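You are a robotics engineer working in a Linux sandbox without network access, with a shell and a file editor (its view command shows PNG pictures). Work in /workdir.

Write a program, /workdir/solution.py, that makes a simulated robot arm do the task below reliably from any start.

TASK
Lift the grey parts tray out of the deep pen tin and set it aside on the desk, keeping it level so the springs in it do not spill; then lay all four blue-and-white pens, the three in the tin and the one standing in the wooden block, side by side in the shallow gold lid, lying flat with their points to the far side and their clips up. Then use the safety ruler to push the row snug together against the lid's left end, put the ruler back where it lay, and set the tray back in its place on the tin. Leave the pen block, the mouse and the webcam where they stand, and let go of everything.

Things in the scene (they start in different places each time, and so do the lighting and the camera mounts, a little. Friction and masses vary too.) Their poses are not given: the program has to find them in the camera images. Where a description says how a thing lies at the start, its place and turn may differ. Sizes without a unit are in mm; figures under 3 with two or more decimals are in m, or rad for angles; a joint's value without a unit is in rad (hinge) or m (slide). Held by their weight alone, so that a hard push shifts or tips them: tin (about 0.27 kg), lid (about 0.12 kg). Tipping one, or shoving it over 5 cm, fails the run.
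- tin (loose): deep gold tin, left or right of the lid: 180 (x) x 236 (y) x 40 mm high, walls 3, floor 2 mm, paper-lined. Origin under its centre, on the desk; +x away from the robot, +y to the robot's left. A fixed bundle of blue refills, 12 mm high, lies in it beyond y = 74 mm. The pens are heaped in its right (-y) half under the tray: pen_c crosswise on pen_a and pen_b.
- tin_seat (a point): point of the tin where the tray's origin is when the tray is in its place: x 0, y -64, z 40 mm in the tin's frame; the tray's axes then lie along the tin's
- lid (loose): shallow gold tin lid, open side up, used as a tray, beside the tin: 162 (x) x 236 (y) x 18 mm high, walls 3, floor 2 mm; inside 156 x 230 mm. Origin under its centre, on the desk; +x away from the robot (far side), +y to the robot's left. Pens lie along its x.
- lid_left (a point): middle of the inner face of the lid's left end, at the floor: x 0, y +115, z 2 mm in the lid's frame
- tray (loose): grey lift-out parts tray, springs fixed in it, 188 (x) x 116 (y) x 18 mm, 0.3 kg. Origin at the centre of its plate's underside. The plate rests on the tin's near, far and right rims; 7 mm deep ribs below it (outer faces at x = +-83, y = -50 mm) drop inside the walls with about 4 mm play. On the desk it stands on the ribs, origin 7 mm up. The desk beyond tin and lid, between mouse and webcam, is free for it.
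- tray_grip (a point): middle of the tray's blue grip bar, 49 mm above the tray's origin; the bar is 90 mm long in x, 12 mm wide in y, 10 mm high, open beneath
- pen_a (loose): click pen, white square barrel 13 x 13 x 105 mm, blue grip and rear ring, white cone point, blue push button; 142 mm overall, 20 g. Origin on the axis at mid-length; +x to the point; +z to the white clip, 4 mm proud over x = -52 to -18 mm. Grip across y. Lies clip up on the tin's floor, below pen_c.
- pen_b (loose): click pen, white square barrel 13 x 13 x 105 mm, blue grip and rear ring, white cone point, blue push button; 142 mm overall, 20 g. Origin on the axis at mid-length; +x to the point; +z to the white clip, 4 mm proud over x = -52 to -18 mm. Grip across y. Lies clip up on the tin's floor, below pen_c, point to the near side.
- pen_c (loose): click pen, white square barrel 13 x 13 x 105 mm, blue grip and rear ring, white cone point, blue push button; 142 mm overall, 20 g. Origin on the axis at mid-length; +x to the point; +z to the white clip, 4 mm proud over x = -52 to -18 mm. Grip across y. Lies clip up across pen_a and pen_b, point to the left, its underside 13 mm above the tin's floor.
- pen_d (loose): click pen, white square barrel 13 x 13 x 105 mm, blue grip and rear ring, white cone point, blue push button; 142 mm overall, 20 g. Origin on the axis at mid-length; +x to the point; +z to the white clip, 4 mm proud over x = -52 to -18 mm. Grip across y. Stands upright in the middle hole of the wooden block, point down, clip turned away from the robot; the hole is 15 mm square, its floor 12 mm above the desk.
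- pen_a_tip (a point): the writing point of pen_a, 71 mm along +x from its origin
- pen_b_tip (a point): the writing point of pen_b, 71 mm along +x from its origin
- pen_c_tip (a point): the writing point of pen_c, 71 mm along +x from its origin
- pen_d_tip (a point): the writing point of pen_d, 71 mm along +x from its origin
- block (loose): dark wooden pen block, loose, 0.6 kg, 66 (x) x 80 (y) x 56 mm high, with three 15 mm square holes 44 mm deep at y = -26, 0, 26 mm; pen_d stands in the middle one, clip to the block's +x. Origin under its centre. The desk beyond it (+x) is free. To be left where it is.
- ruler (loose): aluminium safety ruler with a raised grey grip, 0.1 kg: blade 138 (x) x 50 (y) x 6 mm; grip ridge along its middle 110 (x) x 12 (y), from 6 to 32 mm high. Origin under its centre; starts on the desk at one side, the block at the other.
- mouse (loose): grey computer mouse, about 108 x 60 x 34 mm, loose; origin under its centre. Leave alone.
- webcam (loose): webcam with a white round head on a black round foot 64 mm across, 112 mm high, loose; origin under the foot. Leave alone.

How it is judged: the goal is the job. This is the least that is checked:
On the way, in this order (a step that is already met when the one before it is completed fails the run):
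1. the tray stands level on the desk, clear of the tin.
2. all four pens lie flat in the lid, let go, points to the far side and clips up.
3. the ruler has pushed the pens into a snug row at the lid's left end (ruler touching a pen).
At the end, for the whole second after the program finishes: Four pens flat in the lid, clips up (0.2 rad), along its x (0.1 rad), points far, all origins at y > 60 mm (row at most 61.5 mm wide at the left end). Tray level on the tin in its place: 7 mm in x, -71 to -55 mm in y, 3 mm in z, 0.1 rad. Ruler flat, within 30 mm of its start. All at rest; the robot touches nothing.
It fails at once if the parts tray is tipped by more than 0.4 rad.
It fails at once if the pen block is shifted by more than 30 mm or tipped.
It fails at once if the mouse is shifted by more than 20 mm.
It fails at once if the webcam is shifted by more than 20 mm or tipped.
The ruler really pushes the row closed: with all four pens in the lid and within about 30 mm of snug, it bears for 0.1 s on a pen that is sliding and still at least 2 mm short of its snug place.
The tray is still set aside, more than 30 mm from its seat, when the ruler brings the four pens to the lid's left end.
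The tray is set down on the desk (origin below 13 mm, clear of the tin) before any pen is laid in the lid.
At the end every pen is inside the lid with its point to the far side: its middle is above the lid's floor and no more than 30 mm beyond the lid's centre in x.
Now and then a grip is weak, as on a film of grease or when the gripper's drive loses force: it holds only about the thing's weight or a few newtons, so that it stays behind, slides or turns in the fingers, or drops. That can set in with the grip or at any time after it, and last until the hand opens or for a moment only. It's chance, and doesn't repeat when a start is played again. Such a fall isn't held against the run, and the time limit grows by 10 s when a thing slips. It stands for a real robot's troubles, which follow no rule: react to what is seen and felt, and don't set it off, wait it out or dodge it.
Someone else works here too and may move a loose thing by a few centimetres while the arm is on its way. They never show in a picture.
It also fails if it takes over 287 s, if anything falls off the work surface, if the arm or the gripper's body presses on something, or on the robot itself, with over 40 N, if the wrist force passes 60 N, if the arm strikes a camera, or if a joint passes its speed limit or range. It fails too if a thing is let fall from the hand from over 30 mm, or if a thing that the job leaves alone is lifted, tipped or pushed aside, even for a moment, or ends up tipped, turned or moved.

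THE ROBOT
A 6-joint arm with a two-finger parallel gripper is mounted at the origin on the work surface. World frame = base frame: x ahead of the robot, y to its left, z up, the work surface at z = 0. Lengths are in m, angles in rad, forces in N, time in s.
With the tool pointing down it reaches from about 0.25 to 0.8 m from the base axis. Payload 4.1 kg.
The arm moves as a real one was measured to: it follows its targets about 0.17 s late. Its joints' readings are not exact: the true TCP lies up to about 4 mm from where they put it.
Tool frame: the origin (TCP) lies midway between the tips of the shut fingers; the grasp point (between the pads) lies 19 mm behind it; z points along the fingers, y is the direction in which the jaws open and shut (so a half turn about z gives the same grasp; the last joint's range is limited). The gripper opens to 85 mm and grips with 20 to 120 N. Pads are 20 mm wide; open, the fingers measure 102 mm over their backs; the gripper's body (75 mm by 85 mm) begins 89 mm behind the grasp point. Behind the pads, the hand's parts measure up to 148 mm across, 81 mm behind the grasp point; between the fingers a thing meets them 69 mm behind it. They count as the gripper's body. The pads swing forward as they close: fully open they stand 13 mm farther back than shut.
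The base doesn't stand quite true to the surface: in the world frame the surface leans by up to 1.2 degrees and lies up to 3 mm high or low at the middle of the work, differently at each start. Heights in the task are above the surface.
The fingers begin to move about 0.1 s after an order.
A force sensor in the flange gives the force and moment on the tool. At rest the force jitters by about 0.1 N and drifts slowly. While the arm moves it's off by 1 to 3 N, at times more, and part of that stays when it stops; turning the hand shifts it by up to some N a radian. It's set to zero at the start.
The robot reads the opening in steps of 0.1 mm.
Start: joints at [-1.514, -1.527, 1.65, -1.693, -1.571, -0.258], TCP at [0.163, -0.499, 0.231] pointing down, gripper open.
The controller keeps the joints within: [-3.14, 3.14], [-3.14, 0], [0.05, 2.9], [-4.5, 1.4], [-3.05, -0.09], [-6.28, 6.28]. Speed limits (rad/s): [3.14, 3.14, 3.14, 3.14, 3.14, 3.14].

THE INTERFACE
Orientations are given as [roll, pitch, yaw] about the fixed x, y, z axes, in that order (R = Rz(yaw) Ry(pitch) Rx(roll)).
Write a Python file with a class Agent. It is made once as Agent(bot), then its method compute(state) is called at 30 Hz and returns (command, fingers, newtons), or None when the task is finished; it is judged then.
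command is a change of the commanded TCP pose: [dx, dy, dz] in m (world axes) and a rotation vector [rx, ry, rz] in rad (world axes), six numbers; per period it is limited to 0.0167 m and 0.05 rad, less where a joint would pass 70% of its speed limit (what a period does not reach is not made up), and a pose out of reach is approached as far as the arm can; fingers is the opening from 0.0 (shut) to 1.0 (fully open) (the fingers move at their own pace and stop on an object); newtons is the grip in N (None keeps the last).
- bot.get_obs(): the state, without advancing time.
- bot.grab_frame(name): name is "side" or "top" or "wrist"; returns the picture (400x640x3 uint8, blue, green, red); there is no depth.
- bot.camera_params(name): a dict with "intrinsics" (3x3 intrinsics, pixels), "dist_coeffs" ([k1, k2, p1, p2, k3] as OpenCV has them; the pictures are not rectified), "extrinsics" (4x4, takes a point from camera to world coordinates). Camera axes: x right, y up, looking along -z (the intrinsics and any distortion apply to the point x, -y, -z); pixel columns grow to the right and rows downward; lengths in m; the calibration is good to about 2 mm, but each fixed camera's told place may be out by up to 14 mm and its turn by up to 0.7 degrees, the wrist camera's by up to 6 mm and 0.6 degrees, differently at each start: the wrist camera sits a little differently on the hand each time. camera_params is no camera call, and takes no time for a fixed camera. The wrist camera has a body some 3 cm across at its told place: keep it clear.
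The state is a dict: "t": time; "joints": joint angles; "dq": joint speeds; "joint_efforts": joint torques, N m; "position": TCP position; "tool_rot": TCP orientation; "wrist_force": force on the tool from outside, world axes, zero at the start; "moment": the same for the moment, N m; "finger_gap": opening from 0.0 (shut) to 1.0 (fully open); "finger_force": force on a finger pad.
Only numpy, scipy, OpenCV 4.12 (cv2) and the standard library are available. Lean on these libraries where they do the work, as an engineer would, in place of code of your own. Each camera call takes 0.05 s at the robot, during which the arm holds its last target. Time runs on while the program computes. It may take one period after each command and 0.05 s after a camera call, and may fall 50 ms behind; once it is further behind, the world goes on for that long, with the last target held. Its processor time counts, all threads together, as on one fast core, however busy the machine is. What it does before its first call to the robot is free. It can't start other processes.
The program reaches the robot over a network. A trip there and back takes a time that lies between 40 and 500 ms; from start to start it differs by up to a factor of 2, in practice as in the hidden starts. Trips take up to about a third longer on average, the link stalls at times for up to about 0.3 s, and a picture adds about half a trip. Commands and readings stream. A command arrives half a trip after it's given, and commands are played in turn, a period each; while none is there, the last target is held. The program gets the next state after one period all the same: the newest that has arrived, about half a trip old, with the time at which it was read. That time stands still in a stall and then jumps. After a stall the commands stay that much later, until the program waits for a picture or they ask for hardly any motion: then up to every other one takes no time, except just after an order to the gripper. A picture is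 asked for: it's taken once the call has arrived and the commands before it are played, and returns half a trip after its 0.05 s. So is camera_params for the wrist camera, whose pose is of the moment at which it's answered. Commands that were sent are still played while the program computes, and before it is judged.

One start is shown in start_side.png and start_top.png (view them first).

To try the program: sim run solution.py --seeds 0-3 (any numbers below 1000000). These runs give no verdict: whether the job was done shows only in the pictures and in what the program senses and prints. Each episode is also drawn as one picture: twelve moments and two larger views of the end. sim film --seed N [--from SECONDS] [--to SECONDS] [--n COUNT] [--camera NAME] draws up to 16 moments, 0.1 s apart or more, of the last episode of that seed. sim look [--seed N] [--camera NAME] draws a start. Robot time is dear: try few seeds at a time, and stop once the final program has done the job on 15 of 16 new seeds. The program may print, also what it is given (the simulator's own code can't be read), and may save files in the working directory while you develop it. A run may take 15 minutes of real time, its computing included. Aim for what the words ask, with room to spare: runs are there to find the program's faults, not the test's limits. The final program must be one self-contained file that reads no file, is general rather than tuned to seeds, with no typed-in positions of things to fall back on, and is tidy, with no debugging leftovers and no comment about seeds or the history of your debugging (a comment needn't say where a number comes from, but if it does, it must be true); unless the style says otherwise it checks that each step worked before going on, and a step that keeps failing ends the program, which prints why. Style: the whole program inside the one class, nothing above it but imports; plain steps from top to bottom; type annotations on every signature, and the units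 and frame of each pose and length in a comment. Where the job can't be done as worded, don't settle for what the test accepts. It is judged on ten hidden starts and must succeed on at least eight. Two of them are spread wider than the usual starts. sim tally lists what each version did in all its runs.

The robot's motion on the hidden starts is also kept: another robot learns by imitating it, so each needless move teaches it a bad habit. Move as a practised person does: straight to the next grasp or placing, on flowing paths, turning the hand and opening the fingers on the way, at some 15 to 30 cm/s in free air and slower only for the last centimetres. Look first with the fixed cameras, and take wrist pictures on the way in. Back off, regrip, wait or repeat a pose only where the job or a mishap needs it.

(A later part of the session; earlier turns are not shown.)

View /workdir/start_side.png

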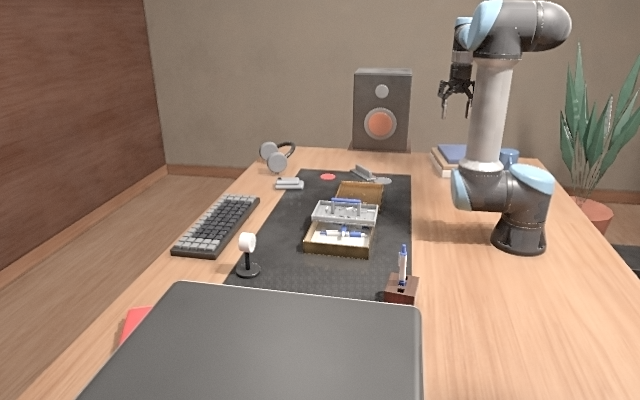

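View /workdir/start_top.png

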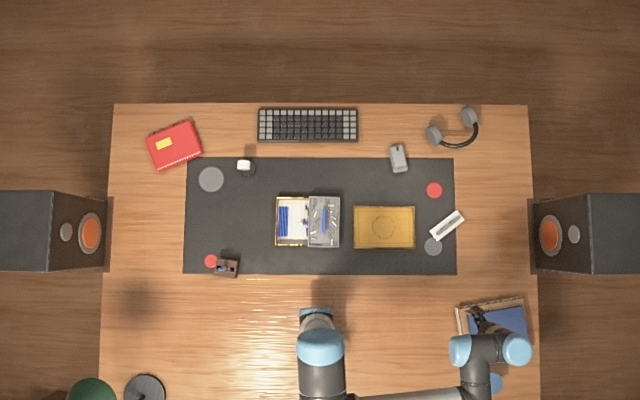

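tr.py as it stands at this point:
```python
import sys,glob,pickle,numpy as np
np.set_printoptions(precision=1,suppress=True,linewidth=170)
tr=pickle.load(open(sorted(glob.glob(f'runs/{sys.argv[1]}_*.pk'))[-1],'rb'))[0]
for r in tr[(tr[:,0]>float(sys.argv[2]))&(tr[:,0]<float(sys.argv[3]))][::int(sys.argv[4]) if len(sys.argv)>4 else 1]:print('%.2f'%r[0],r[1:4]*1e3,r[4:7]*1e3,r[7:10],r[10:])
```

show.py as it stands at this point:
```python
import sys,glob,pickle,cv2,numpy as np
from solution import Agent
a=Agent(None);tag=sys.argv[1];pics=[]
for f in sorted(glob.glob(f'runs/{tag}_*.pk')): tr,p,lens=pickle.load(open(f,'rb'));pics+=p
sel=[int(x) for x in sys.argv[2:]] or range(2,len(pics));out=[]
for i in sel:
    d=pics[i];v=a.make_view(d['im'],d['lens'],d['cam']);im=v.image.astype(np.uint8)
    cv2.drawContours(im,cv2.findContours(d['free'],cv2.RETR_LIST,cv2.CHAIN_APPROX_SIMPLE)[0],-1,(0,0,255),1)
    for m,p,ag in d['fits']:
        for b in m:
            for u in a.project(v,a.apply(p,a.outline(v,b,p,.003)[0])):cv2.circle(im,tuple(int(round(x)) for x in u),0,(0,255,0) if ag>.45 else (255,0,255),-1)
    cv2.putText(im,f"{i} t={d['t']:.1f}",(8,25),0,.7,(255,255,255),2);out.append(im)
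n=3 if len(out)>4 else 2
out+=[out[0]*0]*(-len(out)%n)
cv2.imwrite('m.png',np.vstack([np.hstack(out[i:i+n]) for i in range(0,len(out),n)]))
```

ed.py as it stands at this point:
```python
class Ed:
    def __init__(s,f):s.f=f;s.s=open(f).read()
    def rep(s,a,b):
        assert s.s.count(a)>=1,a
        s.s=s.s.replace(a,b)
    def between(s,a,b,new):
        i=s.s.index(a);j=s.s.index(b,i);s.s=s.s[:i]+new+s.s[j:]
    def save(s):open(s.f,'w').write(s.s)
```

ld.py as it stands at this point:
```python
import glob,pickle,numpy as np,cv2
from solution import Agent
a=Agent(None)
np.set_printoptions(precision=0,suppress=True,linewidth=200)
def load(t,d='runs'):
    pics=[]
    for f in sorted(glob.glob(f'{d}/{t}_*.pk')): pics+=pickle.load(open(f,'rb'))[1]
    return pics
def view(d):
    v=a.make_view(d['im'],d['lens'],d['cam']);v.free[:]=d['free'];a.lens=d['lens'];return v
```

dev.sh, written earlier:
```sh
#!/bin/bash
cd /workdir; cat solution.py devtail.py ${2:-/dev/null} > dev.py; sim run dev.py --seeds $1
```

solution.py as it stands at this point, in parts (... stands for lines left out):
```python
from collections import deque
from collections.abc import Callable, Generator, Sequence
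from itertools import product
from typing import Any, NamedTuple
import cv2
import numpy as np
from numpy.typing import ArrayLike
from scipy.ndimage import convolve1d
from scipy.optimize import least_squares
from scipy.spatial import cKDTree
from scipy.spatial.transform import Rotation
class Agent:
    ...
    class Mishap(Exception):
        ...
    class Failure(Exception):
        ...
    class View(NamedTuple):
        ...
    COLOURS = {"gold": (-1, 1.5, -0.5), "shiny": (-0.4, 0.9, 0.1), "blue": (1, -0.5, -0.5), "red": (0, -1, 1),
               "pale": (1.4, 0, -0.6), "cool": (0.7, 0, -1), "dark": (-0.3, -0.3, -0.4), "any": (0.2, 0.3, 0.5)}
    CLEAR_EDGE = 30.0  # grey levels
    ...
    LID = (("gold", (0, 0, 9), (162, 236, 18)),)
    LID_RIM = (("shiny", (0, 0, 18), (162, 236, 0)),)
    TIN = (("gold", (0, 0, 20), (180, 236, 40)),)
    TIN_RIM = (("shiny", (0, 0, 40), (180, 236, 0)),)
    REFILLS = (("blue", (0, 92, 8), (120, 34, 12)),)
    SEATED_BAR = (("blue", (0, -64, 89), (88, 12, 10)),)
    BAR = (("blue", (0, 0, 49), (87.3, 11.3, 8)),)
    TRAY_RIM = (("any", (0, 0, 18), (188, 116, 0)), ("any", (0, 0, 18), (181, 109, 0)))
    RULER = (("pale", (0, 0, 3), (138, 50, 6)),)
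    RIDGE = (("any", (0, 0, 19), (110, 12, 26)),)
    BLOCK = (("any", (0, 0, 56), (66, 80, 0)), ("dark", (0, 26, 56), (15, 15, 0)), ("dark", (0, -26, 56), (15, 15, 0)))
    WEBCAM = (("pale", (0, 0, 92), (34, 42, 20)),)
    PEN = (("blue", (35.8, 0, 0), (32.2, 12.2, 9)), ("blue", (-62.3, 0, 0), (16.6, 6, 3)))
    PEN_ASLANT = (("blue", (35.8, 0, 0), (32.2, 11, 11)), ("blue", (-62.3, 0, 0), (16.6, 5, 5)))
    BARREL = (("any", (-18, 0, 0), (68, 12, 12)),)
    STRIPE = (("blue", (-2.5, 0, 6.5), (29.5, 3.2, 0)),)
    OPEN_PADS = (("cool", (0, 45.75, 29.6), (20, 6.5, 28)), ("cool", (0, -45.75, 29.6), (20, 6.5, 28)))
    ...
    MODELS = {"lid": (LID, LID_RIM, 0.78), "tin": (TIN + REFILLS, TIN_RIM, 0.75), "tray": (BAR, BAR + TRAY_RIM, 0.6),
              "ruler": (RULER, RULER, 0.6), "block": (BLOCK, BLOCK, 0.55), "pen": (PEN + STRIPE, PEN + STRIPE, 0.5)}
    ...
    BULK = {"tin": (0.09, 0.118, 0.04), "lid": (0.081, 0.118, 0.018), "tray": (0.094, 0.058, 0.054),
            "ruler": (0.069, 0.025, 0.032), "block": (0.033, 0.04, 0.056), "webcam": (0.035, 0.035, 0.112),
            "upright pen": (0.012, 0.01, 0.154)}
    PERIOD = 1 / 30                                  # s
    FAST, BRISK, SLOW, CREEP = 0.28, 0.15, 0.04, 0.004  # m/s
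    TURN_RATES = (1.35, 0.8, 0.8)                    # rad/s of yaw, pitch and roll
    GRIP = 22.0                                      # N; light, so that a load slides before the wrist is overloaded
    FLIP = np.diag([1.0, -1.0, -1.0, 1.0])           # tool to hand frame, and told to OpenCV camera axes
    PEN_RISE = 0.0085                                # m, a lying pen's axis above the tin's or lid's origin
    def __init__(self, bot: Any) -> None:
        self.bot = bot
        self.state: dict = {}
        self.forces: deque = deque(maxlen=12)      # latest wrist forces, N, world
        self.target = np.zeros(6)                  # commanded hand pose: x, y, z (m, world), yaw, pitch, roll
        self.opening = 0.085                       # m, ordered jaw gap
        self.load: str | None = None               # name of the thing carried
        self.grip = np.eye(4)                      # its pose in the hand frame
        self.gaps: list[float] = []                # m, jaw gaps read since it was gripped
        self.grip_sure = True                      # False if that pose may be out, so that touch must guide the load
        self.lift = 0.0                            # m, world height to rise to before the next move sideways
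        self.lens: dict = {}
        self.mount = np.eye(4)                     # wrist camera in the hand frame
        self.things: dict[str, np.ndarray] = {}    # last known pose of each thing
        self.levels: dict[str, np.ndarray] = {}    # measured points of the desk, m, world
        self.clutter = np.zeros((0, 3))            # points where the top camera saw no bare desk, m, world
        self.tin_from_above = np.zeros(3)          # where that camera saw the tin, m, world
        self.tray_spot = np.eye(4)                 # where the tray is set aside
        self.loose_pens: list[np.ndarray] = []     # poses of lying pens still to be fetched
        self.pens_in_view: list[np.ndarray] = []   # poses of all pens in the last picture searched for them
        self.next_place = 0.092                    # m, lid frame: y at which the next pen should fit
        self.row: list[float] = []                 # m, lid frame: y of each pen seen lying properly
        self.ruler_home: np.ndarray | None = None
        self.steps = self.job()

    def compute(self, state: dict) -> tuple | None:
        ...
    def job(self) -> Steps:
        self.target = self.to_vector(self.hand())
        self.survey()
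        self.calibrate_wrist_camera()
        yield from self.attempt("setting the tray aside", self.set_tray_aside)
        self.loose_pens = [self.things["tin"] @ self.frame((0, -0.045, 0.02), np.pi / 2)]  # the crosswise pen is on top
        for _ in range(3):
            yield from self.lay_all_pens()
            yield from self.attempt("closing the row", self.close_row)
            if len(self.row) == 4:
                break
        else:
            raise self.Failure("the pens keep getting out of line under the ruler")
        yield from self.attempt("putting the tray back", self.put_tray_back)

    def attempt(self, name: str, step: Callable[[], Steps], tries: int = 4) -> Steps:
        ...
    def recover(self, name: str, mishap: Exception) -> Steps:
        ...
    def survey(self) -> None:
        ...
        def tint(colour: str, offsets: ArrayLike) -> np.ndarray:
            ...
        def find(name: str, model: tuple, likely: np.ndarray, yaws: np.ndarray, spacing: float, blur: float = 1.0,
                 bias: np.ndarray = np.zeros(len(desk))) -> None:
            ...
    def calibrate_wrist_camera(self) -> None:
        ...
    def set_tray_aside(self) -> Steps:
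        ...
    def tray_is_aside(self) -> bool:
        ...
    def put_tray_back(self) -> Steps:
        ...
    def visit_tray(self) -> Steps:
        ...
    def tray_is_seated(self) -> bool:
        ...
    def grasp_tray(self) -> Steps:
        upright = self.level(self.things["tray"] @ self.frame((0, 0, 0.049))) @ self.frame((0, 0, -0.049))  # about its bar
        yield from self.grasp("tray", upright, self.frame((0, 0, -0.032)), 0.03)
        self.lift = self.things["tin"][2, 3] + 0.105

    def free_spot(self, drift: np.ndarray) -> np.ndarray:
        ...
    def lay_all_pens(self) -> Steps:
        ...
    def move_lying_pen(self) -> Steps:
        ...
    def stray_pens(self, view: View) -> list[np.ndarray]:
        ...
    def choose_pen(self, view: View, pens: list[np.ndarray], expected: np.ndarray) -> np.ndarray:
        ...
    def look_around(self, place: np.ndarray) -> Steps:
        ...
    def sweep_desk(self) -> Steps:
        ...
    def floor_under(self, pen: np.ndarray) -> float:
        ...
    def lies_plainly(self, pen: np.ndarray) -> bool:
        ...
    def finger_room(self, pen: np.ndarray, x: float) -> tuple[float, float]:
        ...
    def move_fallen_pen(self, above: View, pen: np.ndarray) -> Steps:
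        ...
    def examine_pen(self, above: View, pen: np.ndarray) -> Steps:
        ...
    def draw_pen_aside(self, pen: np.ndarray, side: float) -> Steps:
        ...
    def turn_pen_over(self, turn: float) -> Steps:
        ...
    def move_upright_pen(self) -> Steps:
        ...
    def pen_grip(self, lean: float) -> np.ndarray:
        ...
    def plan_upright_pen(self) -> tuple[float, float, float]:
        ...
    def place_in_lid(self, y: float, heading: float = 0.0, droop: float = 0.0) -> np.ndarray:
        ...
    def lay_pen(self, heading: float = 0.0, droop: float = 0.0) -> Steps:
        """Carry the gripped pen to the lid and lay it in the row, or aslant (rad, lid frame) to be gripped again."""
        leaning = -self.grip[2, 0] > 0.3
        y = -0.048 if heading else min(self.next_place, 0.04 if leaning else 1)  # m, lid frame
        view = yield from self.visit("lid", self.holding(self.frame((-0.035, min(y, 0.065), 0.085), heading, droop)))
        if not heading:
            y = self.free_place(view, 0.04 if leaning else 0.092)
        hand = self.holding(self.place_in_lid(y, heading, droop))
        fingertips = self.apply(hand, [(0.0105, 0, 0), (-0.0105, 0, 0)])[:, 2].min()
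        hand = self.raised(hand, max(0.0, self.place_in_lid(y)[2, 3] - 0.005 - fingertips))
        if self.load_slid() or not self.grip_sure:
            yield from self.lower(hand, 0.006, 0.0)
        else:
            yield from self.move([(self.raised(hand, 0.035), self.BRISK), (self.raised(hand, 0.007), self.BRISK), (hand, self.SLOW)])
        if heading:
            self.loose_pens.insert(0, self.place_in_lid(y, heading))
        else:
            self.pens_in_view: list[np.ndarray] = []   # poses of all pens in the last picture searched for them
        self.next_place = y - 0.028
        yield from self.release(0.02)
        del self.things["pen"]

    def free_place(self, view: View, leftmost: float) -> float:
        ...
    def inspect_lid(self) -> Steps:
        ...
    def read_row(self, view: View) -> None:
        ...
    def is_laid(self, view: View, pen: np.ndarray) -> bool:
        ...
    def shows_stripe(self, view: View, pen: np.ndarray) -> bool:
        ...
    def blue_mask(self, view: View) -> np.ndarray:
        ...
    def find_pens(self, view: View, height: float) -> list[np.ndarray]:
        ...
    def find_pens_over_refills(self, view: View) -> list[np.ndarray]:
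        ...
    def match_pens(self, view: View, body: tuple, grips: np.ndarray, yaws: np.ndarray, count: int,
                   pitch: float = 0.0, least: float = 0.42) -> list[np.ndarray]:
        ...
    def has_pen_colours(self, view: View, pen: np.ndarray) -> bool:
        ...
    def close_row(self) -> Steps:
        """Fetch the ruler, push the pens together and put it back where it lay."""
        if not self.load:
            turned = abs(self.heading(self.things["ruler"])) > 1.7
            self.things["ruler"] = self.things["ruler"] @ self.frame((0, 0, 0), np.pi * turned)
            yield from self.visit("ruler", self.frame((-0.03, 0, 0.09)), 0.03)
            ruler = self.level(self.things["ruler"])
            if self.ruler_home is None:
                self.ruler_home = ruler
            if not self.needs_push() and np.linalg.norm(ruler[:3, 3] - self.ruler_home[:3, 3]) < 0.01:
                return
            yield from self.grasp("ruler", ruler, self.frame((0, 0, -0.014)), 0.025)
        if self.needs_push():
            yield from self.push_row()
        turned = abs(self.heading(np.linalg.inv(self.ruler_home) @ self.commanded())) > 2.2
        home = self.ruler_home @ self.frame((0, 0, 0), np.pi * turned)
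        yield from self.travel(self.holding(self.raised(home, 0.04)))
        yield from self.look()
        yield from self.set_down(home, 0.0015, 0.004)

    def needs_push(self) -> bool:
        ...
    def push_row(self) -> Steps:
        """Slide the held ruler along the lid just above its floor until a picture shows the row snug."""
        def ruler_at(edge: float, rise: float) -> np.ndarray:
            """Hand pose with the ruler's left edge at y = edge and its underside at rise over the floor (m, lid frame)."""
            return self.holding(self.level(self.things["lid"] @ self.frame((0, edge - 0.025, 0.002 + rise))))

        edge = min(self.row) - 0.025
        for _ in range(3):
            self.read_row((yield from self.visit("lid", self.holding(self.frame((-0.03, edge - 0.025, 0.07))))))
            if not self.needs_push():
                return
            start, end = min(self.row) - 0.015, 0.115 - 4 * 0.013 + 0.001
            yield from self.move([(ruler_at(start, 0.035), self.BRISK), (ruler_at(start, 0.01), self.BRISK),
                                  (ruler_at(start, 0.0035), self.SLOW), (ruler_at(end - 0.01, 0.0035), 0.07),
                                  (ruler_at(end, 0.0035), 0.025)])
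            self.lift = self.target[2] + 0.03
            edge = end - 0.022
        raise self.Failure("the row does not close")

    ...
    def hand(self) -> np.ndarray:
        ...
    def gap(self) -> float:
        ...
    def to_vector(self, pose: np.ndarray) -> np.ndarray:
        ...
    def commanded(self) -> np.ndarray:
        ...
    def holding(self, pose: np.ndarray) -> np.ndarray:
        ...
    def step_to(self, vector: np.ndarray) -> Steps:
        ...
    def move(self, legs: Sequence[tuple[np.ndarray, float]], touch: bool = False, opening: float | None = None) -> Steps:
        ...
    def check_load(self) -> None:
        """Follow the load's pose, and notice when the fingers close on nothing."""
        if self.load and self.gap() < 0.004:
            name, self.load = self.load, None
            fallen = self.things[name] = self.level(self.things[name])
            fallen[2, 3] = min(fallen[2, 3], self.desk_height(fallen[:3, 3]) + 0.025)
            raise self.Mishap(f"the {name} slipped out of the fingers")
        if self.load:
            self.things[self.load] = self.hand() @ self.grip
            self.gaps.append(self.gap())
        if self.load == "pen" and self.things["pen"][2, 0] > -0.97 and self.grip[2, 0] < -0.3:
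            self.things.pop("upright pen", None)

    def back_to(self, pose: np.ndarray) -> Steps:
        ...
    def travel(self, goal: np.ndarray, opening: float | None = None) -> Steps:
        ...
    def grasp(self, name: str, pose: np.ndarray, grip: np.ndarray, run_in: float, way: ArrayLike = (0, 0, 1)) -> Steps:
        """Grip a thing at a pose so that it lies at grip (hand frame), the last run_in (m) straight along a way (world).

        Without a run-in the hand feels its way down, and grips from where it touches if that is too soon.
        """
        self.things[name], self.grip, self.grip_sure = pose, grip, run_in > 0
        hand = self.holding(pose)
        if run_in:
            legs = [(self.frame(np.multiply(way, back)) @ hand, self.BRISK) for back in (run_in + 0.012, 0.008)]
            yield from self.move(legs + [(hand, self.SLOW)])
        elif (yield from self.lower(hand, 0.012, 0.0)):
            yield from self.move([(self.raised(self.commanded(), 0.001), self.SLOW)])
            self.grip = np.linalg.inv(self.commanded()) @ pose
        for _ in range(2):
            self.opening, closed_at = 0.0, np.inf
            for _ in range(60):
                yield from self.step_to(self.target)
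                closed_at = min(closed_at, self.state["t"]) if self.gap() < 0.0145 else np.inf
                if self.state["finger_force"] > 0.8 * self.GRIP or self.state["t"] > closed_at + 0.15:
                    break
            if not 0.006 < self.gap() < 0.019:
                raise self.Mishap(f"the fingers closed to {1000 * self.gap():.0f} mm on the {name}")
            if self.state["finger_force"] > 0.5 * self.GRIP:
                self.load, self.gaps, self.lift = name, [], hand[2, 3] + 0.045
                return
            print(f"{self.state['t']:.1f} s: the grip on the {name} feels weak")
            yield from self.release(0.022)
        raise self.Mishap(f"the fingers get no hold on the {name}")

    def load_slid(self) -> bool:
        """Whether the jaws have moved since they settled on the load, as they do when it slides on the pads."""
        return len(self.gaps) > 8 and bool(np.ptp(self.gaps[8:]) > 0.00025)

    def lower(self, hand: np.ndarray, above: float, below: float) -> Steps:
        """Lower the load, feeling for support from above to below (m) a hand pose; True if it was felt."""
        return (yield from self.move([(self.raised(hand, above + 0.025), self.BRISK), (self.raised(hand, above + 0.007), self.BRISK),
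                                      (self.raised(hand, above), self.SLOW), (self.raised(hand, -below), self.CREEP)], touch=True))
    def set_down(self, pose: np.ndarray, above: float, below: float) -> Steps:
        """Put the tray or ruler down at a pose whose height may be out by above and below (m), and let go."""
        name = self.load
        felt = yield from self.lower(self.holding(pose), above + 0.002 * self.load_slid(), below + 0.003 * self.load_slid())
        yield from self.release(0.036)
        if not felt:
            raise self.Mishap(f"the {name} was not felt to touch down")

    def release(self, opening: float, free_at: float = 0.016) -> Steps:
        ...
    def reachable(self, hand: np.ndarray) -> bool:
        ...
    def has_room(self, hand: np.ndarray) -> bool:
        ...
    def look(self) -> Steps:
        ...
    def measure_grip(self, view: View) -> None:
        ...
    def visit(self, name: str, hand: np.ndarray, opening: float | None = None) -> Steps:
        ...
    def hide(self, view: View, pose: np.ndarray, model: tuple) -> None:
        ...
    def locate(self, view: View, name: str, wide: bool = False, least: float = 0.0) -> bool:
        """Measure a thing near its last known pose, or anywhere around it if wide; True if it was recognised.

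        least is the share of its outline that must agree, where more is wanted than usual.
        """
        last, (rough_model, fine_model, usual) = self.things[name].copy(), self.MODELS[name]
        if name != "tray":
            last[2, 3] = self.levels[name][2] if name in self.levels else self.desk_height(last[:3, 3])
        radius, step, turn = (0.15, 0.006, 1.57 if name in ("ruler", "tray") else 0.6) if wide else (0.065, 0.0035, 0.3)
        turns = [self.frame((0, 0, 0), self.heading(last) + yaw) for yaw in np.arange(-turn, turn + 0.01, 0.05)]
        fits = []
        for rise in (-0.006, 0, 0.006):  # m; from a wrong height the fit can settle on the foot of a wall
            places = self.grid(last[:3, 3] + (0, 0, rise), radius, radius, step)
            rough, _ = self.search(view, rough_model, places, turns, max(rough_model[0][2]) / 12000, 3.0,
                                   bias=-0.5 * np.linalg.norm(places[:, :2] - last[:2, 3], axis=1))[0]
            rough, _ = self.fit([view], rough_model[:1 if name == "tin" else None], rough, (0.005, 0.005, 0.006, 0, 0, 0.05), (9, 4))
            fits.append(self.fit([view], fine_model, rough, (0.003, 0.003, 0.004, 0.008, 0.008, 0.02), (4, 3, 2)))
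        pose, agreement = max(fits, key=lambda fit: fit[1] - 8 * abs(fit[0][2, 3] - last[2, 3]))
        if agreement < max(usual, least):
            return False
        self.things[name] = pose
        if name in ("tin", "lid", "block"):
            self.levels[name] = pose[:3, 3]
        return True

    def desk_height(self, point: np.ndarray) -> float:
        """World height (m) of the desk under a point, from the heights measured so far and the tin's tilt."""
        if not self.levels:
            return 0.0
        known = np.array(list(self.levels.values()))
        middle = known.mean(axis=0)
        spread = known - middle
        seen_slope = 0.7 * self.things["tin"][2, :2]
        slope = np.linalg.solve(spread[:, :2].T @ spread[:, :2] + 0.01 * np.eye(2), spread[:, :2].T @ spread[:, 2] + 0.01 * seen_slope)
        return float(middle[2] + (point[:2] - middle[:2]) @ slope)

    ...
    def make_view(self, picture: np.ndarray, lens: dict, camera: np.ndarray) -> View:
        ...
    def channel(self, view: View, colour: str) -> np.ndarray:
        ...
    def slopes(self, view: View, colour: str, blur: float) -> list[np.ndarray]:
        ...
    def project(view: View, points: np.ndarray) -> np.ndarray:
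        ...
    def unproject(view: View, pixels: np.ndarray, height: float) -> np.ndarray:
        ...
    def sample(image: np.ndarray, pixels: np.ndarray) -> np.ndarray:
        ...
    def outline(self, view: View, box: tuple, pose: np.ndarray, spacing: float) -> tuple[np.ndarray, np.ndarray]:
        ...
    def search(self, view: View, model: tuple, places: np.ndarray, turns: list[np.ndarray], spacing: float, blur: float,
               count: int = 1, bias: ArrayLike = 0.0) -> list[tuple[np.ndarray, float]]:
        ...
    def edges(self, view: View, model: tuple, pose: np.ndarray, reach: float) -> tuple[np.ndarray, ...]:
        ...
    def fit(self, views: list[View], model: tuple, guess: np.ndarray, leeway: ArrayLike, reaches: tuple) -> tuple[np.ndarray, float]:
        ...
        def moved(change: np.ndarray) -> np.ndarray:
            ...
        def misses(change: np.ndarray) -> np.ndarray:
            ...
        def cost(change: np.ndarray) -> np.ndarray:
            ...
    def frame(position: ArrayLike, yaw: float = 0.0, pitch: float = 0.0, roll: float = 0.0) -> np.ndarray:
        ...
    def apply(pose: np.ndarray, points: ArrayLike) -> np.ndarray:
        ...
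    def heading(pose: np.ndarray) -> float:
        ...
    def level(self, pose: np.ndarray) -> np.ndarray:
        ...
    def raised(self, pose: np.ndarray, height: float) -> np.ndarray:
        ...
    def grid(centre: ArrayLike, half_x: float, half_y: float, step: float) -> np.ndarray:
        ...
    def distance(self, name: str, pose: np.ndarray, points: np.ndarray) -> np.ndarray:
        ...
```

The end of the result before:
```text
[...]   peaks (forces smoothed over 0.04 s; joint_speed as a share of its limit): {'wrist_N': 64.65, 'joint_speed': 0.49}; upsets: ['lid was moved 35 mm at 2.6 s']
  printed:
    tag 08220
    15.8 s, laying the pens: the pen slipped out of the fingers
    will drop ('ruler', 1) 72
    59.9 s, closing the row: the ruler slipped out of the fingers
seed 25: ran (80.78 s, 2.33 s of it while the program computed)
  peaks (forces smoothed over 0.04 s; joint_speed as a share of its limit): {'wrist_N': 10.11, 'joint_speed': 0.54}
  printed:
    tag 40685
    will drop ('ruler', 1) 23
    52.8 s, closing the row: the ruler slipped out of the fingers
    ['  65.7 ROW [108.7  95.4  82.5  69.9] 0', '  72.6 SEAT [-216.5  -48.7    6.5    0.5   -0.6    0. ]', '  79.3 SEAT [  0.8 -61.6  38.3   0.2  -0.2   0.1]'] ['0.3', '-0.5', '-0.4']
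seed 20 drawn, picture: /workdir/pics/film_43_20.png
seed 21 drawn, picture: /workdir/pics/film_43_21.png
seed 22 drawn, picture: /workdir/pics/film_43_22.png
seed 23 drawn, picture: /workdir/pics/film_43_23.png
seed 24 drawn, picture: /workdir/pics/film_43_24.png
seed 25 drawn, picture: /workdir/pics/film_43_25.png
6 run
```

```bash
cd /workdir && for t in 23300 22657 19922 08220; do echo == $t; grep -A9 "MISHAP.*\(ruler\|tray\) slipped" runs/$t.log | cut -c1-130; done; python3 tr.py 08220 57 61 3 | tail -5; python3 show.py 23300 15 16; cp m.png m1.png; python3 show.py 22657 15 16; cp m.png m2.png;python3 show.py 19922 3 4; cp m.png m3.png; python3 -c "
import cv2,numpy as np
cv2.imwrite('m.png',np.vstack([cv2.imread(f'm{i}.png') for i in (1,2,3)]))"; sim film --seed 24 --from 58.5 --to 60.1 --n 12 --camera wrist
```

View /workdir/m.png

```text
== 23300
  52.2 MISHAP closing the row the ruler slipped out of the fingers
  52.2 RELEASE [425.7 -69.2  79.9   0.    0.  -13.3]
  54.1 LOOK 14 [388.9  32.4 115.7   0.   -0.  -21.2] gap 30.0
  54.1    locate ruler [416.8  21.5  25.7   0.    0.  -21.2] False -5.1/0.16 1.3/0.20 8.0/0.48
  55.5 LOOK 15 [388.9  32.5 215.6   0.   -0.  -21.2] gap 30.0
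  55.5    locate ruler [416.8  21.5  25.7   0.    0.  -21.2] False -2.5/0.47 4.2/0.44 9.3/0.45
  56.9 LOOK 16 [388.8  32.4 115.9  -0.    0.  -21.2] gap 30.0
  56.9    locate ruler [416.8  21.5  25.7   0.    0.  -21.2] False -4.9/0.18 0.8/0.20 14.5/0.29
  58.2 LOOK 17 [388.9  32.3 215.7   0.    0.  -21.2] gap 30.0
  58.2    locate ruler [416.8  21.5  25.7   0.    0.  -21.2] False -3.2/0.44 4.0/0.46 5.8/0.47
== 22657
  54.9 MISHAP closing the row the ruler slipped out of the fingers
  54.9 RELEASE [541.9 -76.   92.    0.    0.   -2.3]
  56.7 LOOK 14 [498.5  10.2 116.7   0.   -0.   -5.9] gap 30.0
  56.7    locate ruler [528.2   7.2  26.7   0.    0.   -5.9] False -7.0/0.57 -6.9/0.57 -8.2/0.53
  58.0 LOOK 15 [498.4  10.4 216.5  -0.   -0.   -5.9] gap 30.0
  58.0    locate ruler [588.7 -95.4  16.    0.    0.1   4.1] True -4.6/0.43 2.7/0.50 16.0/0.75
  59.6 LOOK 16 [558.7 -97.5 106.2   0.    0.    4.1] gap 30.0
  59.6    locate ruler [587.1 -99.2   3.8   0.    0.3   4.8] True -58.0/0.80 3.8/0.83 12.2/0.61
  61.4 MISHAP closing the row the fingers closed to 0 mm on the ruler
  61.4 RELEASE [587.1 -99.2  17.8   0.    0.    4.8]
== 19922
   6.4 MISHAP setting the tray aside the tray slipped out of the fingers
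   6.4 RELEASE [ 304.4 -190.4   87.4    0.     0.    -4.5]
   8.6 LOOK 3 [ 340.  -193.8  140.2    0.    -0.    -4.5] gap 36.0
   8.6    locate tray [ 374.8 -196.6   30.2    0.     0.    -4.5] False 21.6/0.57 21.7/0.57 22.2/0.55
   9.9 LOOK 4 [ 340.  -193.9  240.1   -0.    -0.    -4.5] gap 36.0
   9.9    locate tray [ 370.9 -194.9   27.5   -1.5   -1.5   -6.1] True 26.9/0.66 27.3/0.65 27.5/0.68
  11.5 LOOK 5 [ 336.1 -191.1  137.6    0.     0.    -6.1] gap 36.0
  11.5    locate tray [ 370.9 -194.9   27.5   -1.5   -1.5   -6.1] False 22.1/0.54 21.9/0.54 22.0/0.54
  12.9 LOOK 6 [ 336.1 -191.1  237.5    0.     0.    -6.1] gap 36.0
  12.9    locate tray [ 371.  -194.7   28.    -1.1   -1.4   -6.1] True 27.8/0.71 27.9/0.70 28.0/0.71
== 08220
picture: /workdir/pics/part_1_24.png
```

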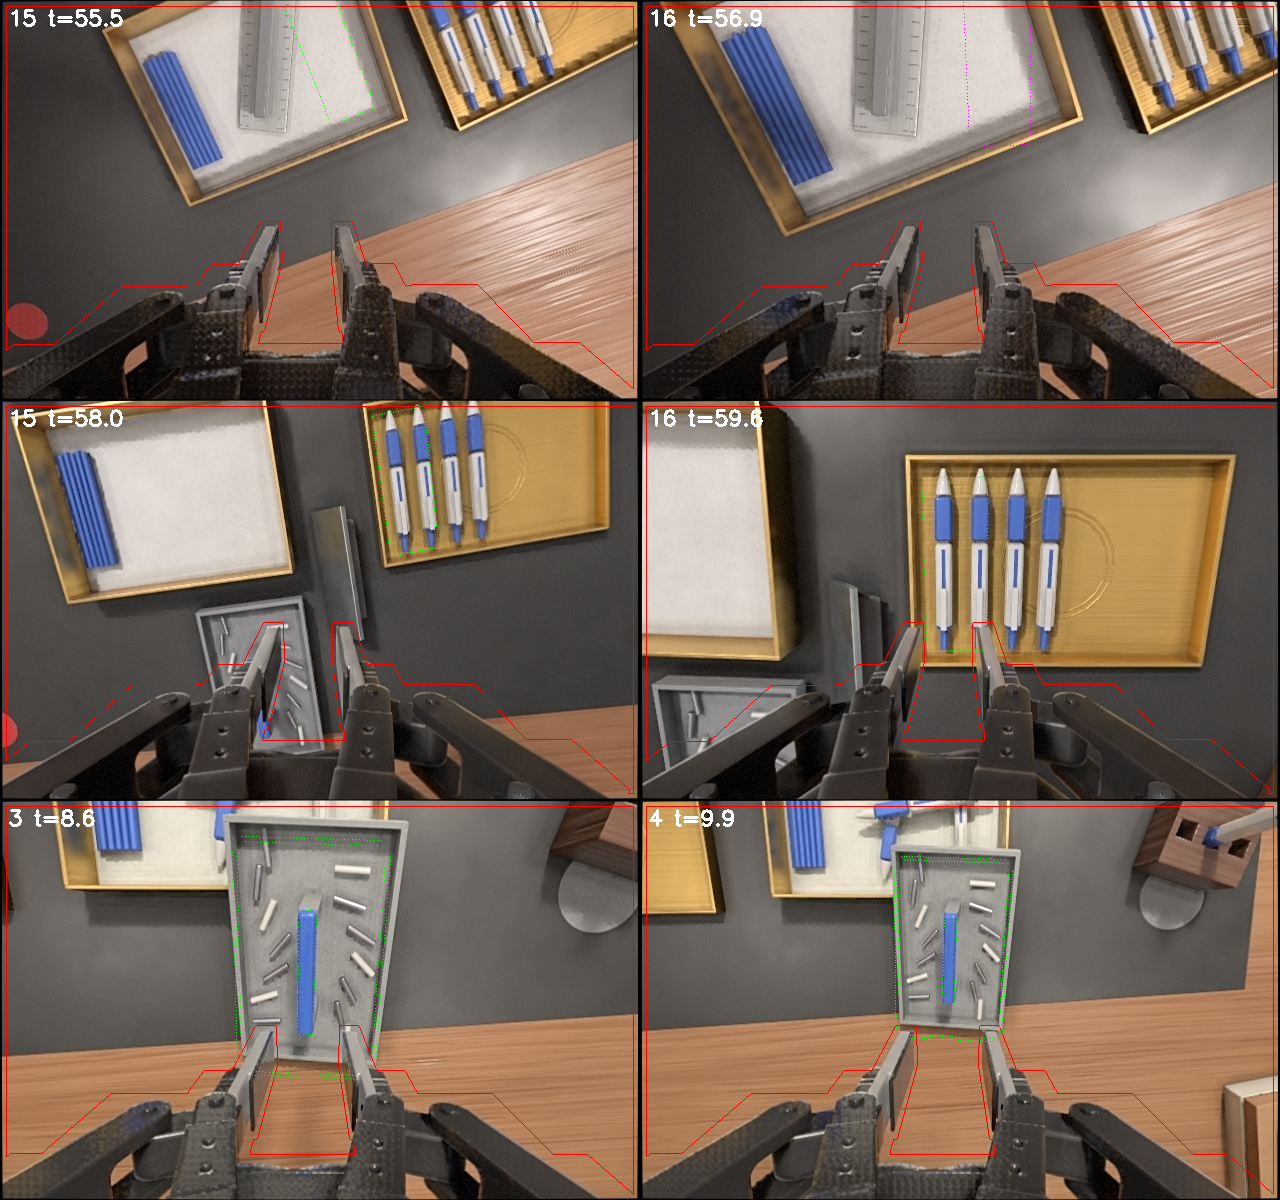

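```bash
cd /workdir && cp solution.py sol_v9.py && cat > e.py <<'E'
from ed import Ed
e=Ed('solution.py')
e.rep('''    BLOCK = (''','''    RULER_ANYWHERE = (("any", (0, 0, 6), (138, 50, 0)), ("any", (0, 0, 32), (110, 12, 0)))
    BLOCK = (''')
e.rep('''        self.lift = 0.0   ''','''        self.fallen: str | None = None             # name of a thing that slipped and may now lie tilted
        self.lift = 0.0   ''')
e.rep('''            name, self.load = self.load, None
''','''            name, self.fallen, self.load = self.load, self.load, None
''')
e.rep("self.load, self.gaps, self.lift = name, [], hand[2, 3] + 0.045","self.load, self.fallen, self.gaps, self.lift = name, None, [], hand[2, 3] + 0.045")
e.rep('''        last, (rough_model''','''        if name == self.fallen:
            return self.locate_fallen(view, name, 0.2 if wide else 0.08)
        last, (rough_model''')
e.rep('''    def desk_height''','''    def locate_fallen(self, view: View, name: str, radius: float) -> bool:
        """Find the tray or ruler, which may lean on something, within a radius (m) of its last known place."""
        top = {"tray": 49, "ruler": 19}[name]  # mm, the thing's frame: the height of its handle, about which it is tilted
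        rough_model, model = (tuple((colour, (x, y, z - top), size) for colour, (x, y, z), size in boxes)
                              for boxes in {"tray": (self.BAR, self.BAR + self.TRAY_RIM), "ruler": (self.RULER_ANYWHERE,) * 2}[name])
        last = self.things[name]
        centre = (*last[:2, 3], self.desk_height(last[:3, 3]) + top / 1000 + 0.015)
        turns = [self.frame((0, 0, 0), self.heading(last) + yaw) for yaw in np.arange(-0.9, 0.91, 0.06)]
        fits = []
        for rough, _ in self.search(view, rough_model, self.grid(centre, radius, radius, radius / 35), turns, 0.012, 2.0, 5):
            ray = (view.eye - rough[:3, 3]) / (view.eye[2] - rough[2, 3])
            places = np.vstack([self.grid(rough[:3, 3] + rise * ray, 0.006, 0.006, 0.002) for rise in np.arange(-0.018, 0.03, 0.006)])
            tilts = [self.frame((0, 0, 0), self.heading(rough), *tilt) for tilt in product(np.arange(-0.36, 0.37, 0.12), repeat=2)]
            tilted, _ = self.search(view, model, places, tilts, 0.012, 1.5)[0]
            pose, agreement = self.fit([view], model, tilted, (0.004, 0.004, 0.008, 0.1, 0.1, 0.05), (6, 4, 2))
            in_sight = self.sample(view.free, self.project(view, self.apply(pose, [self.grid((0, 0, 0), 0.06, 0.02, 0.02)]))).mean()
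            fits.append((agreement * (0.5 + 0.5 * in_sight), pose @ self.frame((0, 0, -top / 1000))))
        agreement, pose = max(fits, key=lambda fit: fit[0])
        if agreement > 0.6:
            self.things[name] = pose
        return agreement > 0.6

    def desk_height''')
e.save()
E
python3 e.py; cat > lf.py <<'E'
from ld import *
import sys,time
np.set_printoptions(precision=1)
from scipy.spatial.transform import Rotation
out=[];F=a.fit
def fit(*k):
    r=F(*k);fit.all.append((k[1],*r));return r
a.fit=fit
num=lambda l:np.array(l[l.index('[')+1:l.index(']')].split(),float)
pose=lambda n:a.frame(n[:3]/1000,*np.radians(n[[5,4,3]]))
for s in sys.argv[1:]:
    D,t,j,name=s.split('/');j=int(j);d=load(t,D)[j];v=view(d);fit.all=[]
    if name=='tray':v.free[:200]=1
    a.things={name:d['hand']@a.frame((.03,0,0)),'tin':np.eye(4)};a.levels={}
    t0=time.time();ok=a.locate_fallen(v,name,.2 if d['hand'][2,3]>.19 else .08);p=a.things[name]
    print(s,ok,p[:3,3]*1e3,Rotation.from_matrix(p[:3,:3]).as_euler('xyz',degrees=True),[round(x[2],2) for x in fit.all],round(time.time()-t0,2))
    im=v.image.astype(np.uint8)
    for m,q,ag in fit.all:
        good=ok and np.allclose(q[:3,:3],p[:3,:3])
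        for b in m:
            for u in a.project(v,a.apply(q,a.outline(v,b,q,.003 if good else .01)[0])):cv2.circle(im,tuple(int(round(x)) for x in u),0,(0,255,0) if good else (255,0,255),-1)
    out.append(im)
out+=[out[0]*0]*(-len(out)%3)
cv2.imwrite('m.png',np.vstack([np.hstack(out[i:i+3]) for i in range(0,len(out),3)]))
E
grep -B1 "locate ruler" runs/40685.log runs/71167.log runs4/16271.log runs4/36550.log| grep LOOK; python3 lf.py runs/23300/15/ruler runs/23300/13/ruler runs/22657/15/ruler runs/22657/13/ruler runs/19922/3/tray runs/19922/4/tray runs/40685/13/ruler runs/40685/14/ruler runs/71167/3/tray
```

View /workdir/m.png

```text
runs/40685.log-  50.0 LOOK 13 [ 407.6 -484.9   90.     0.     0.    41.8] gap 30.0
runs/40685.log-  54.7 LOOK 14 [ 432.6 -391.2  120.9   -0.     0.    34.3] gap 30.0
runs/40685.log-  55.9 LOOK 15 [ 432.5 -391.3  220.7   -0.     0.    34.3] gap 30.0
runs/40685.log-  57.5 LOOK 16 [ 416.6 -416.3   96.6    0.     0.     2.6] gap 30.0
runs/71167.log-  58.1 LOOK 15 [372.  470.8  90.   -0.    0.  -21.2] gap 30.0
runs4/16271.log-  65.9 LOOK 15 [439.9 376.7  90.    0.    0.   70.4] gap 30.0
runs4/36550.log-  62.8 LOOK 16 [434.  439.7  90.1  -0.    0.   30.3] gap 30.0
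runs/23300/15/ruler True [ 450.1 -158.3  -19.4] [-0.8 -1.8  5.8] [0.46, 0.84, 0.51, 0.55, 0.69] 0.32
runs/23300/13/ruler True [378.  374.8  -5.2] [  0.6   0.  -52. ] [0.83, 0.52, 0.57, 0.44, 0.58] 0.26
runs/22657/15/ruler True [ 580.6 -102.1   34.3] [-2.3 -2.1  4.2] [0.76, 0.78, 0.89, 0.86, 0.64] 0.28
runs/22657/13/ruler True [454.2 380.7  -8.7] [ -2.6 -13.3 -21.6] [0.78, 0.81, 0.62, 0.72, 0.53] 0.29
runs/19922/3/tray True [ 379.7 -195.8   25.1] [ -1.6 -14.3  -6.3] [0.88, 0.68, 0.49, 0.34, 0.27] 0.35
runs/19922/4/tray True [ 381.  -198.3   35. ] [ -4.  -15.6  -6.3] [0.94, 0.82, 0.41, 0.4, 0.49] 0.35
runs/40685/13/ruler True [ 441.  -462.2    6.8] [ 2.8  0.3 40.9] [0.93, 0.67, 0.61, 0.72, 0.57] 0.28
runs/40685/14/ruler True [ 446.3 -417.3    7.3] [-22.1  -1.4   2.7] [0.87, 0.64, 0.56, 0.88, 0.79] 0.33
runs/71167/3/tray True [ 406.  -181.    14.8] [-1.   0.9 -6.5] [0.98, 0.87, 0.64, 0.39, 0.28] 0.34
```

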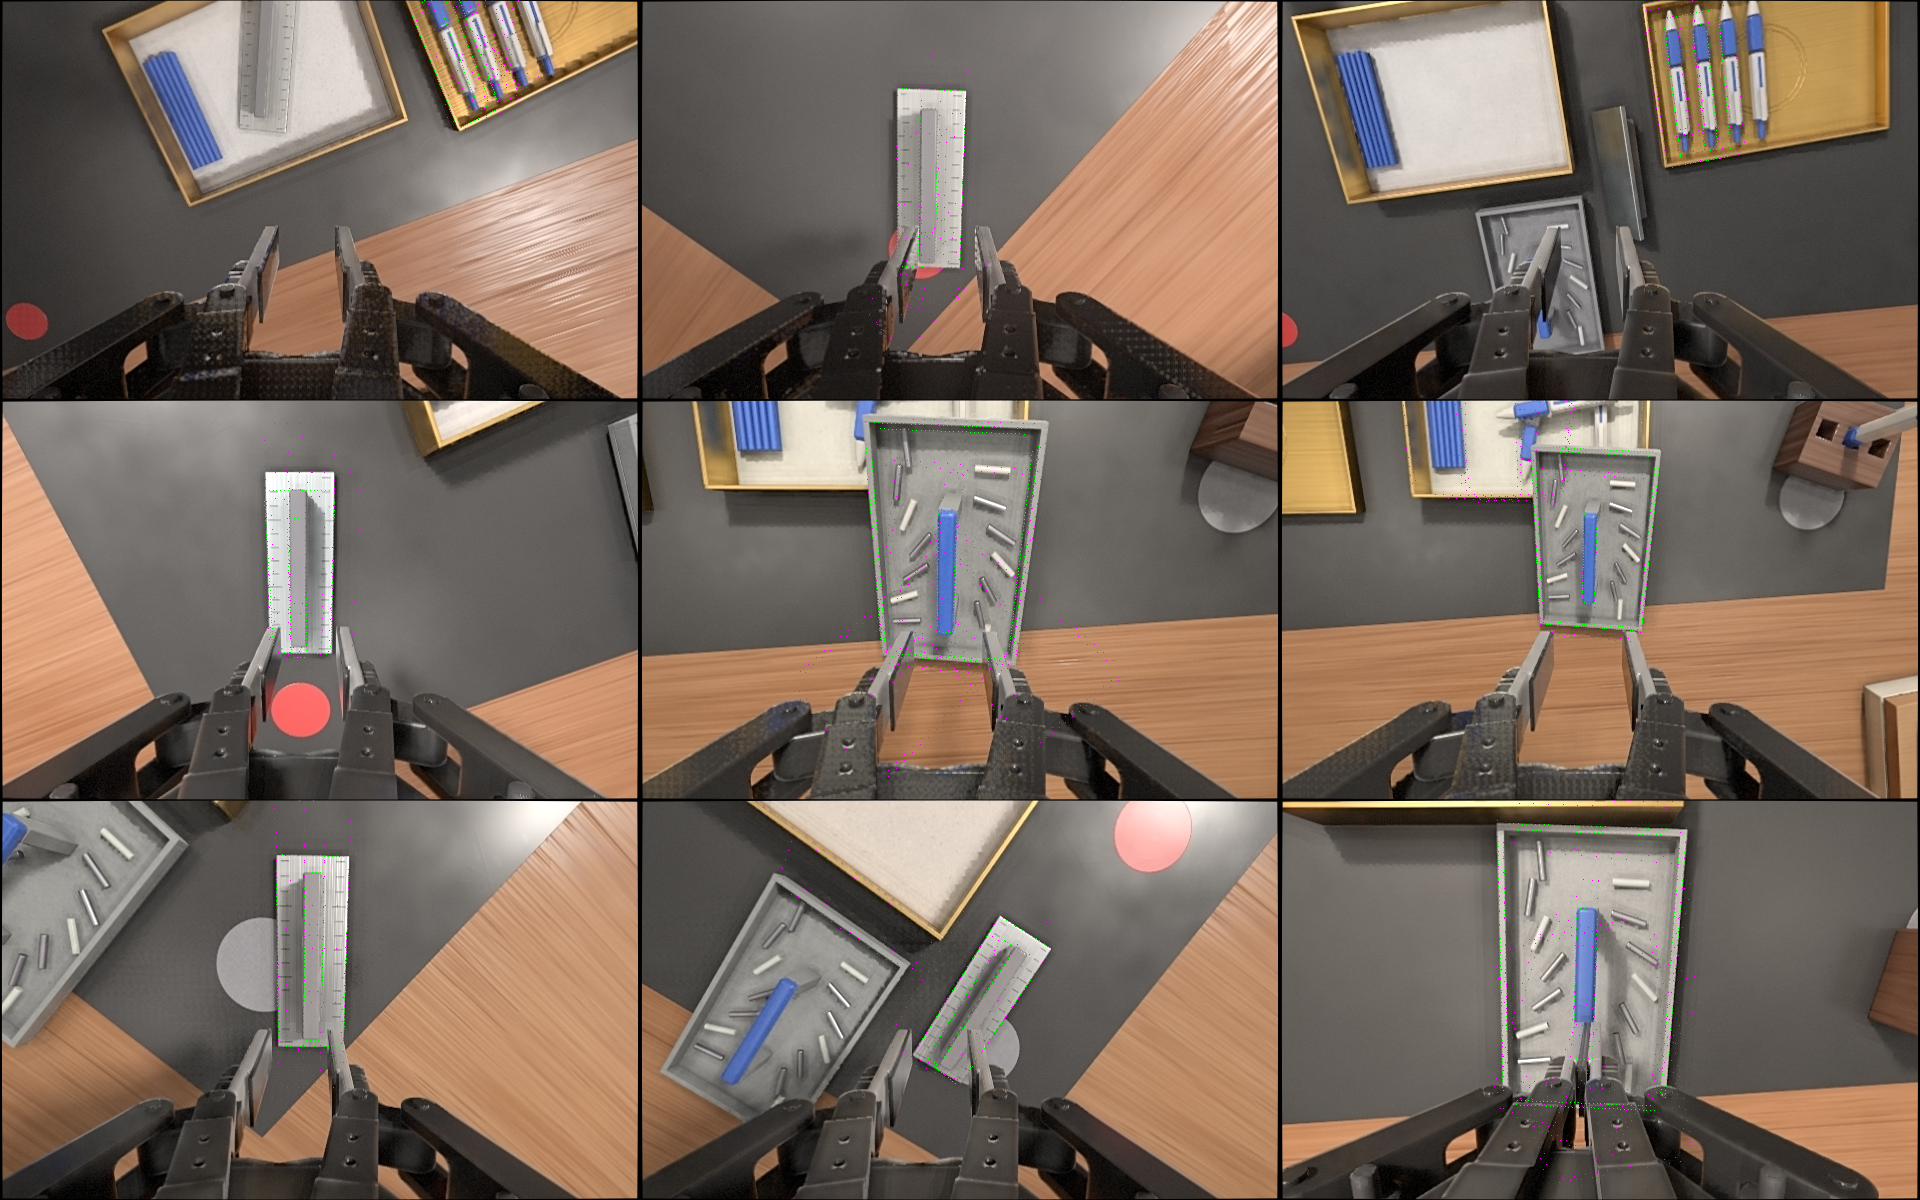

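```bash
cd /workdir && cat > e.py <<'E'
from ed import Ed
e=Ed('solution.py')
e.rep('''        if name == self.fallen:
            return self.locate_fallen(view, name, 0.2 if wide else 0.08)
''','')
e.rep('''        if agreement < max(usual, least):
            return False
''','''        if name == self.fallen and (agreement < 0.9 or not self.looks_grey(view, pose)):
            return self.locate_fallen(view, name, 0.2 if wide else 0.08)
        if agreement < max(usual, least):
            return False
''')
e.between('''            in_sight = self.sample''','''    def desk_height''','''            pose = pose @ self.frame((0, 0, -top / 1000))
            fits.append((pose, agreement * self.looks_grey(view, pose)))
        pose, agreement = max(fits, key=lambda fit: fit[1])
        if agreement > 0.7:
            self.things[name] = pose
        return agreement > 0.7

    def looks_grey(self, view: View, pose: np.ndarray) -> bool:
        """Whether the middle of the tray or ruler at a pose is mostly in sight, and neither gold nor wood nor blue."""
        pixels = self.project(view, self.apply(pose, [self.grid((0, 0, 0.006), 0.06, 0.021, 0.003)]))
        seen = self.sample(view.free, pixels)[0] > 0
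        blue, _, red = self.sample(view.image, pixels)[0, seen].T
        grey = (blue > 0.7 * red) & (blue < 1.15 * red + 8)
        return bool(seen.mean() > 0.5 and grey.mean() > (0.6 if self.fallen == "tray" else 0.9))

''')
e.between('''        upright = self.level(self.things["tray"] @''','''        self.lift = self.things["tin"]''','''        yield from self.grasp_handle("tray", 0.049, 0.032)
''')
e.rep('''            yield from self.grasp("ruler", ruler, self.frame((0, 0, -0.014)), 0.025)''','''            yield from self.grasp_handle("ruler", 0.019, 0.014)''')
e.rep('''    def load_slid(self) -> bool:
        """Whether the jaws have moved since they settled on the load, as they do when it slides on the pads."""
        return len(self.gaps) > 8 and''','''    def grasp_handle(self, name: str, handle: float, tips: float) -> Steps:
        """Grip the tray or ruler; handle and tips are the heights (m, its frame) of its handle's middle and of the TCP."""
        pose = self.things[name]
        leans = pose[2, 2] < 0.997
        pitch = -np.arcsin(pose[2, 0]) * leans
        upright = self.frame(self.apply(pose, (0, 0, handle)), self.heading(pose), pitch) @ self.frame((0, 0, -handle))
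        yield from self.grasp(name, upright, self.frame((0, 0, -tips)), 0.0 if leans else 0.03)

    def grip_in_doubt(self) -> bool:
        """Whether the load was gripped unsurely, or the jaws have moved on it as they do when it slides on the pads."""
        return not self.grip_sure or len(self.gaps) > 8 and''')
e.rep("self.load_slid() or not self.grip_sure","self.grip_in_doubt()")
e.rep('''        name = self.load
        felt = yield from self.lower(self.holding(pose), above + 0.002 * self.load_slid(), below + 0.003 * self.load_slid())''','''        name, doubt = self.load, 0.006 * self.grip_in_doubt()
        felt = yield from self.lower(self.holding(pose), above + doubt, below + doubt)''')
e.rep("self.load_slid()","self.grip_in_doubt()")
e.rep('''            yield from self.move([(ruler_at(start, 0.035), self.BRISK), (ruler_at(start, 0.01), self.BRISK),
                                  (ruler_at(start, 0.0035), self.SLOW), (ruler_at(end - 0.01, 0.0035), 0.07),
                                  (ruler_at(end, 0.0035), 0.025)])
''','''            descent = [(0.035, self.BRISK), (0.01, self.BRISK), (0.0035, self.SLOW)]
            if self.grip_in_doubt():
                if (yield from self.lower(ruler_at(start, 0.0), 0.012, 0.008)):
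                    self.grip = self.raised(self.grip, ruler_at(start, 0.0)[2, 3] - self.target[2])
                descent = descent[-1:]
            yield from self.move([(ruler_at(start, rise), speed) for rise, speed in descent]
                                 + [(ruler_at(end - 0.01, 0.0035), 0.07), (ruler_at(end, 0.0035), 0.025)])
''')
e.between('''        for _ in range(3):
            expected = self.level(self.things[name])''','''    def hide(''','''        for ahead in (0.0, 0.12, -0.12):  # m, world: where to look from high up if it is not there
            expected = self.level(self.things[name])
            yield from self.travel(expected @ hand, opening)
            view = yield from self.look()
            if self.locate(view, name):
                offset = np.linalg.inv(expected) @ self.things[name]
                if np.linalg.norm(offset[:2, 3]) < 0.065 and abs(self.heading(offset)) < 0.4:
                    return view
            else:
                high = self.frame((ahead, 0, 0.1)) @ self.commanded()
                yield from self.travel(high if self.reachable(high) else self.raised(self.commanded(), 0.1))
                self.locate((yield from self.look()), name, wide=True)
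        raise self.Mishap(f"the {name} is not to be found")

''')
e.save()
f=Ed('lf.py');f.rep("a.levels={}","a.levels={};a.fallen=name");f.save()
E
python3 e.py; python3 lf.py runs/23300/15/ruler runs/23300/13/ruler runs/22657/15/ruler runs/22657/16/ruler runs/19922/3/tray runs/19922/4/tray runs/40685/13/ruler runs/40685/14/ruler runs/71167/3/tray;  mkdir -p runs5; mv runs/* runs5; ./dev.sh 20 y.py; ./dev.sh 23-24 y.py
```

```text
runs/23300/15/ruler False [416.9  21.6 215.6] [  0.   -0.  -21.2] [0.46, 0.84, 0.51, 0.55, 0.69] 0.31
runs/23300/13/ruler True [378.  374.8  -5.2] [  0.6   0.  -52. ] [0.83, 0.52, 0.57, 0.44, 0.58] 0.28
runs/22657/15/ruler False [528.3   7.3 216.5] [-0.  -0.  -5.9] [0.76, 0.78, 0.89, 0.86, 0.64] 0.29
runs/22657/16/ruler False [588.6 -95.3 106.2] [0.  0.  4.1] [0.79, 0.81, 0.68, 0.83, 0.78] 0.28
runs/19922/3/tray True [ 379.7 -195.8   25.1] [ -1.6 -14.3  -6.3] [0.88, 0.68, 0.49, 0.34, 0.27] 0.32
runs/19922/4/tray True [ 381.  -198.3   35. ] [ -4.  -15.6  -6.3] [0.94, 0.82, 0.41, 0.4, 0.49] 0.35
runs/40685/13/ruler True [ 441.  -462.2    6.8] [ 2.8  0.3 40.9] [0.93, 0.67, 0.61, 0.72, 0.57] 0.27
runs/40685/14/ruler True [ 446.3 -417.3    7.3] [-22.1  -1.4   2.7] [0.87, 0.64, 0.56, 0.88, 0.79] 0.27
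runs/71167/3/tray True [ 406.  -181.    14.8] [-1.   0.9 -6.5] [0.98, 0.87, 0.64, 0.39, 0.28] 0.37
seed 20: ran (85.72 s, 8.35 s of it while the program computed)
  peaks (forces smoothed over 0.04 s; joint_speed as a share of its limit): {'wrist_N': 5.42, 'joint_speed': 0.49}; upsets: ['lid was moved 26 mm at 2.0 s']
  printed:
    tag 23300
    will drop ('ruler', 1) 50
    52.1 s, closing the row: the ruler slipped out of the fingers
    62.6 s, closing the row: the ruler is not to be found
    73.3 s, closing the row: the ruler is not to be found
    83.9 s, closing the row: the ruler is not to be found
    Stopped at 83.7 s: closing the row failed 4 times
    ['  45.3 ROW [92.3 64.4 37.2 10.1] 0'] ['2.4']
seed 20 drawn, picture: /workdir/pics/film_44_20.png
1 run
seed 23: ran (87.59 s, 2.58 s of it while the program computed)
  peaks (forces smoothed over 0.04 s; joint_speed as a share of its limit): {'wrist_N': 19.63, 'joint_speed': 0.56}; upsets: ['lid was moved 27 mm at 26.0 s']
  printed:
    tag 19922
    will drop ('tray', 1) 24
    6.4 s, setting the tray aside: the tray slipped out of the fingers
    ['  72.1 ROW [108.9  95.5  69.8  82.5] 0', '  79.4 SEAT [-212.7  -92.1    8.9   -0.8    0.7   -2.3]', '  86.1 SEAT [  1.2 -62.3  40.4  -0.1   0.1   0.1]'] ['-6.2', '0.2', '1.6']
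seed 24: stopped at 61.49 s: the force at the wrist passed 60 N (61.49 s, 2.0 s of it while the program computed)
  peaks (forces smoothed over 0.04 s; joint_speed as a share of its limit): {'wrist_N': 65.13, 'joint_speed': 0.49}; upsets: ['lid was moved 35 mm at 2.5 s']
  printed:
    tag 08220
    24.0 s, laying the pens: the pen slipped out of the fingers
    will drop ('ruler', 1) 72
    61.3 s, closing the row: the ruler slipped out of the fingers
seed 23 drawn, picture: /workdir/pics/film_46_23.png
seed 24 drawn, picture: /workdir/pics/film_46_24.png
2 run
```

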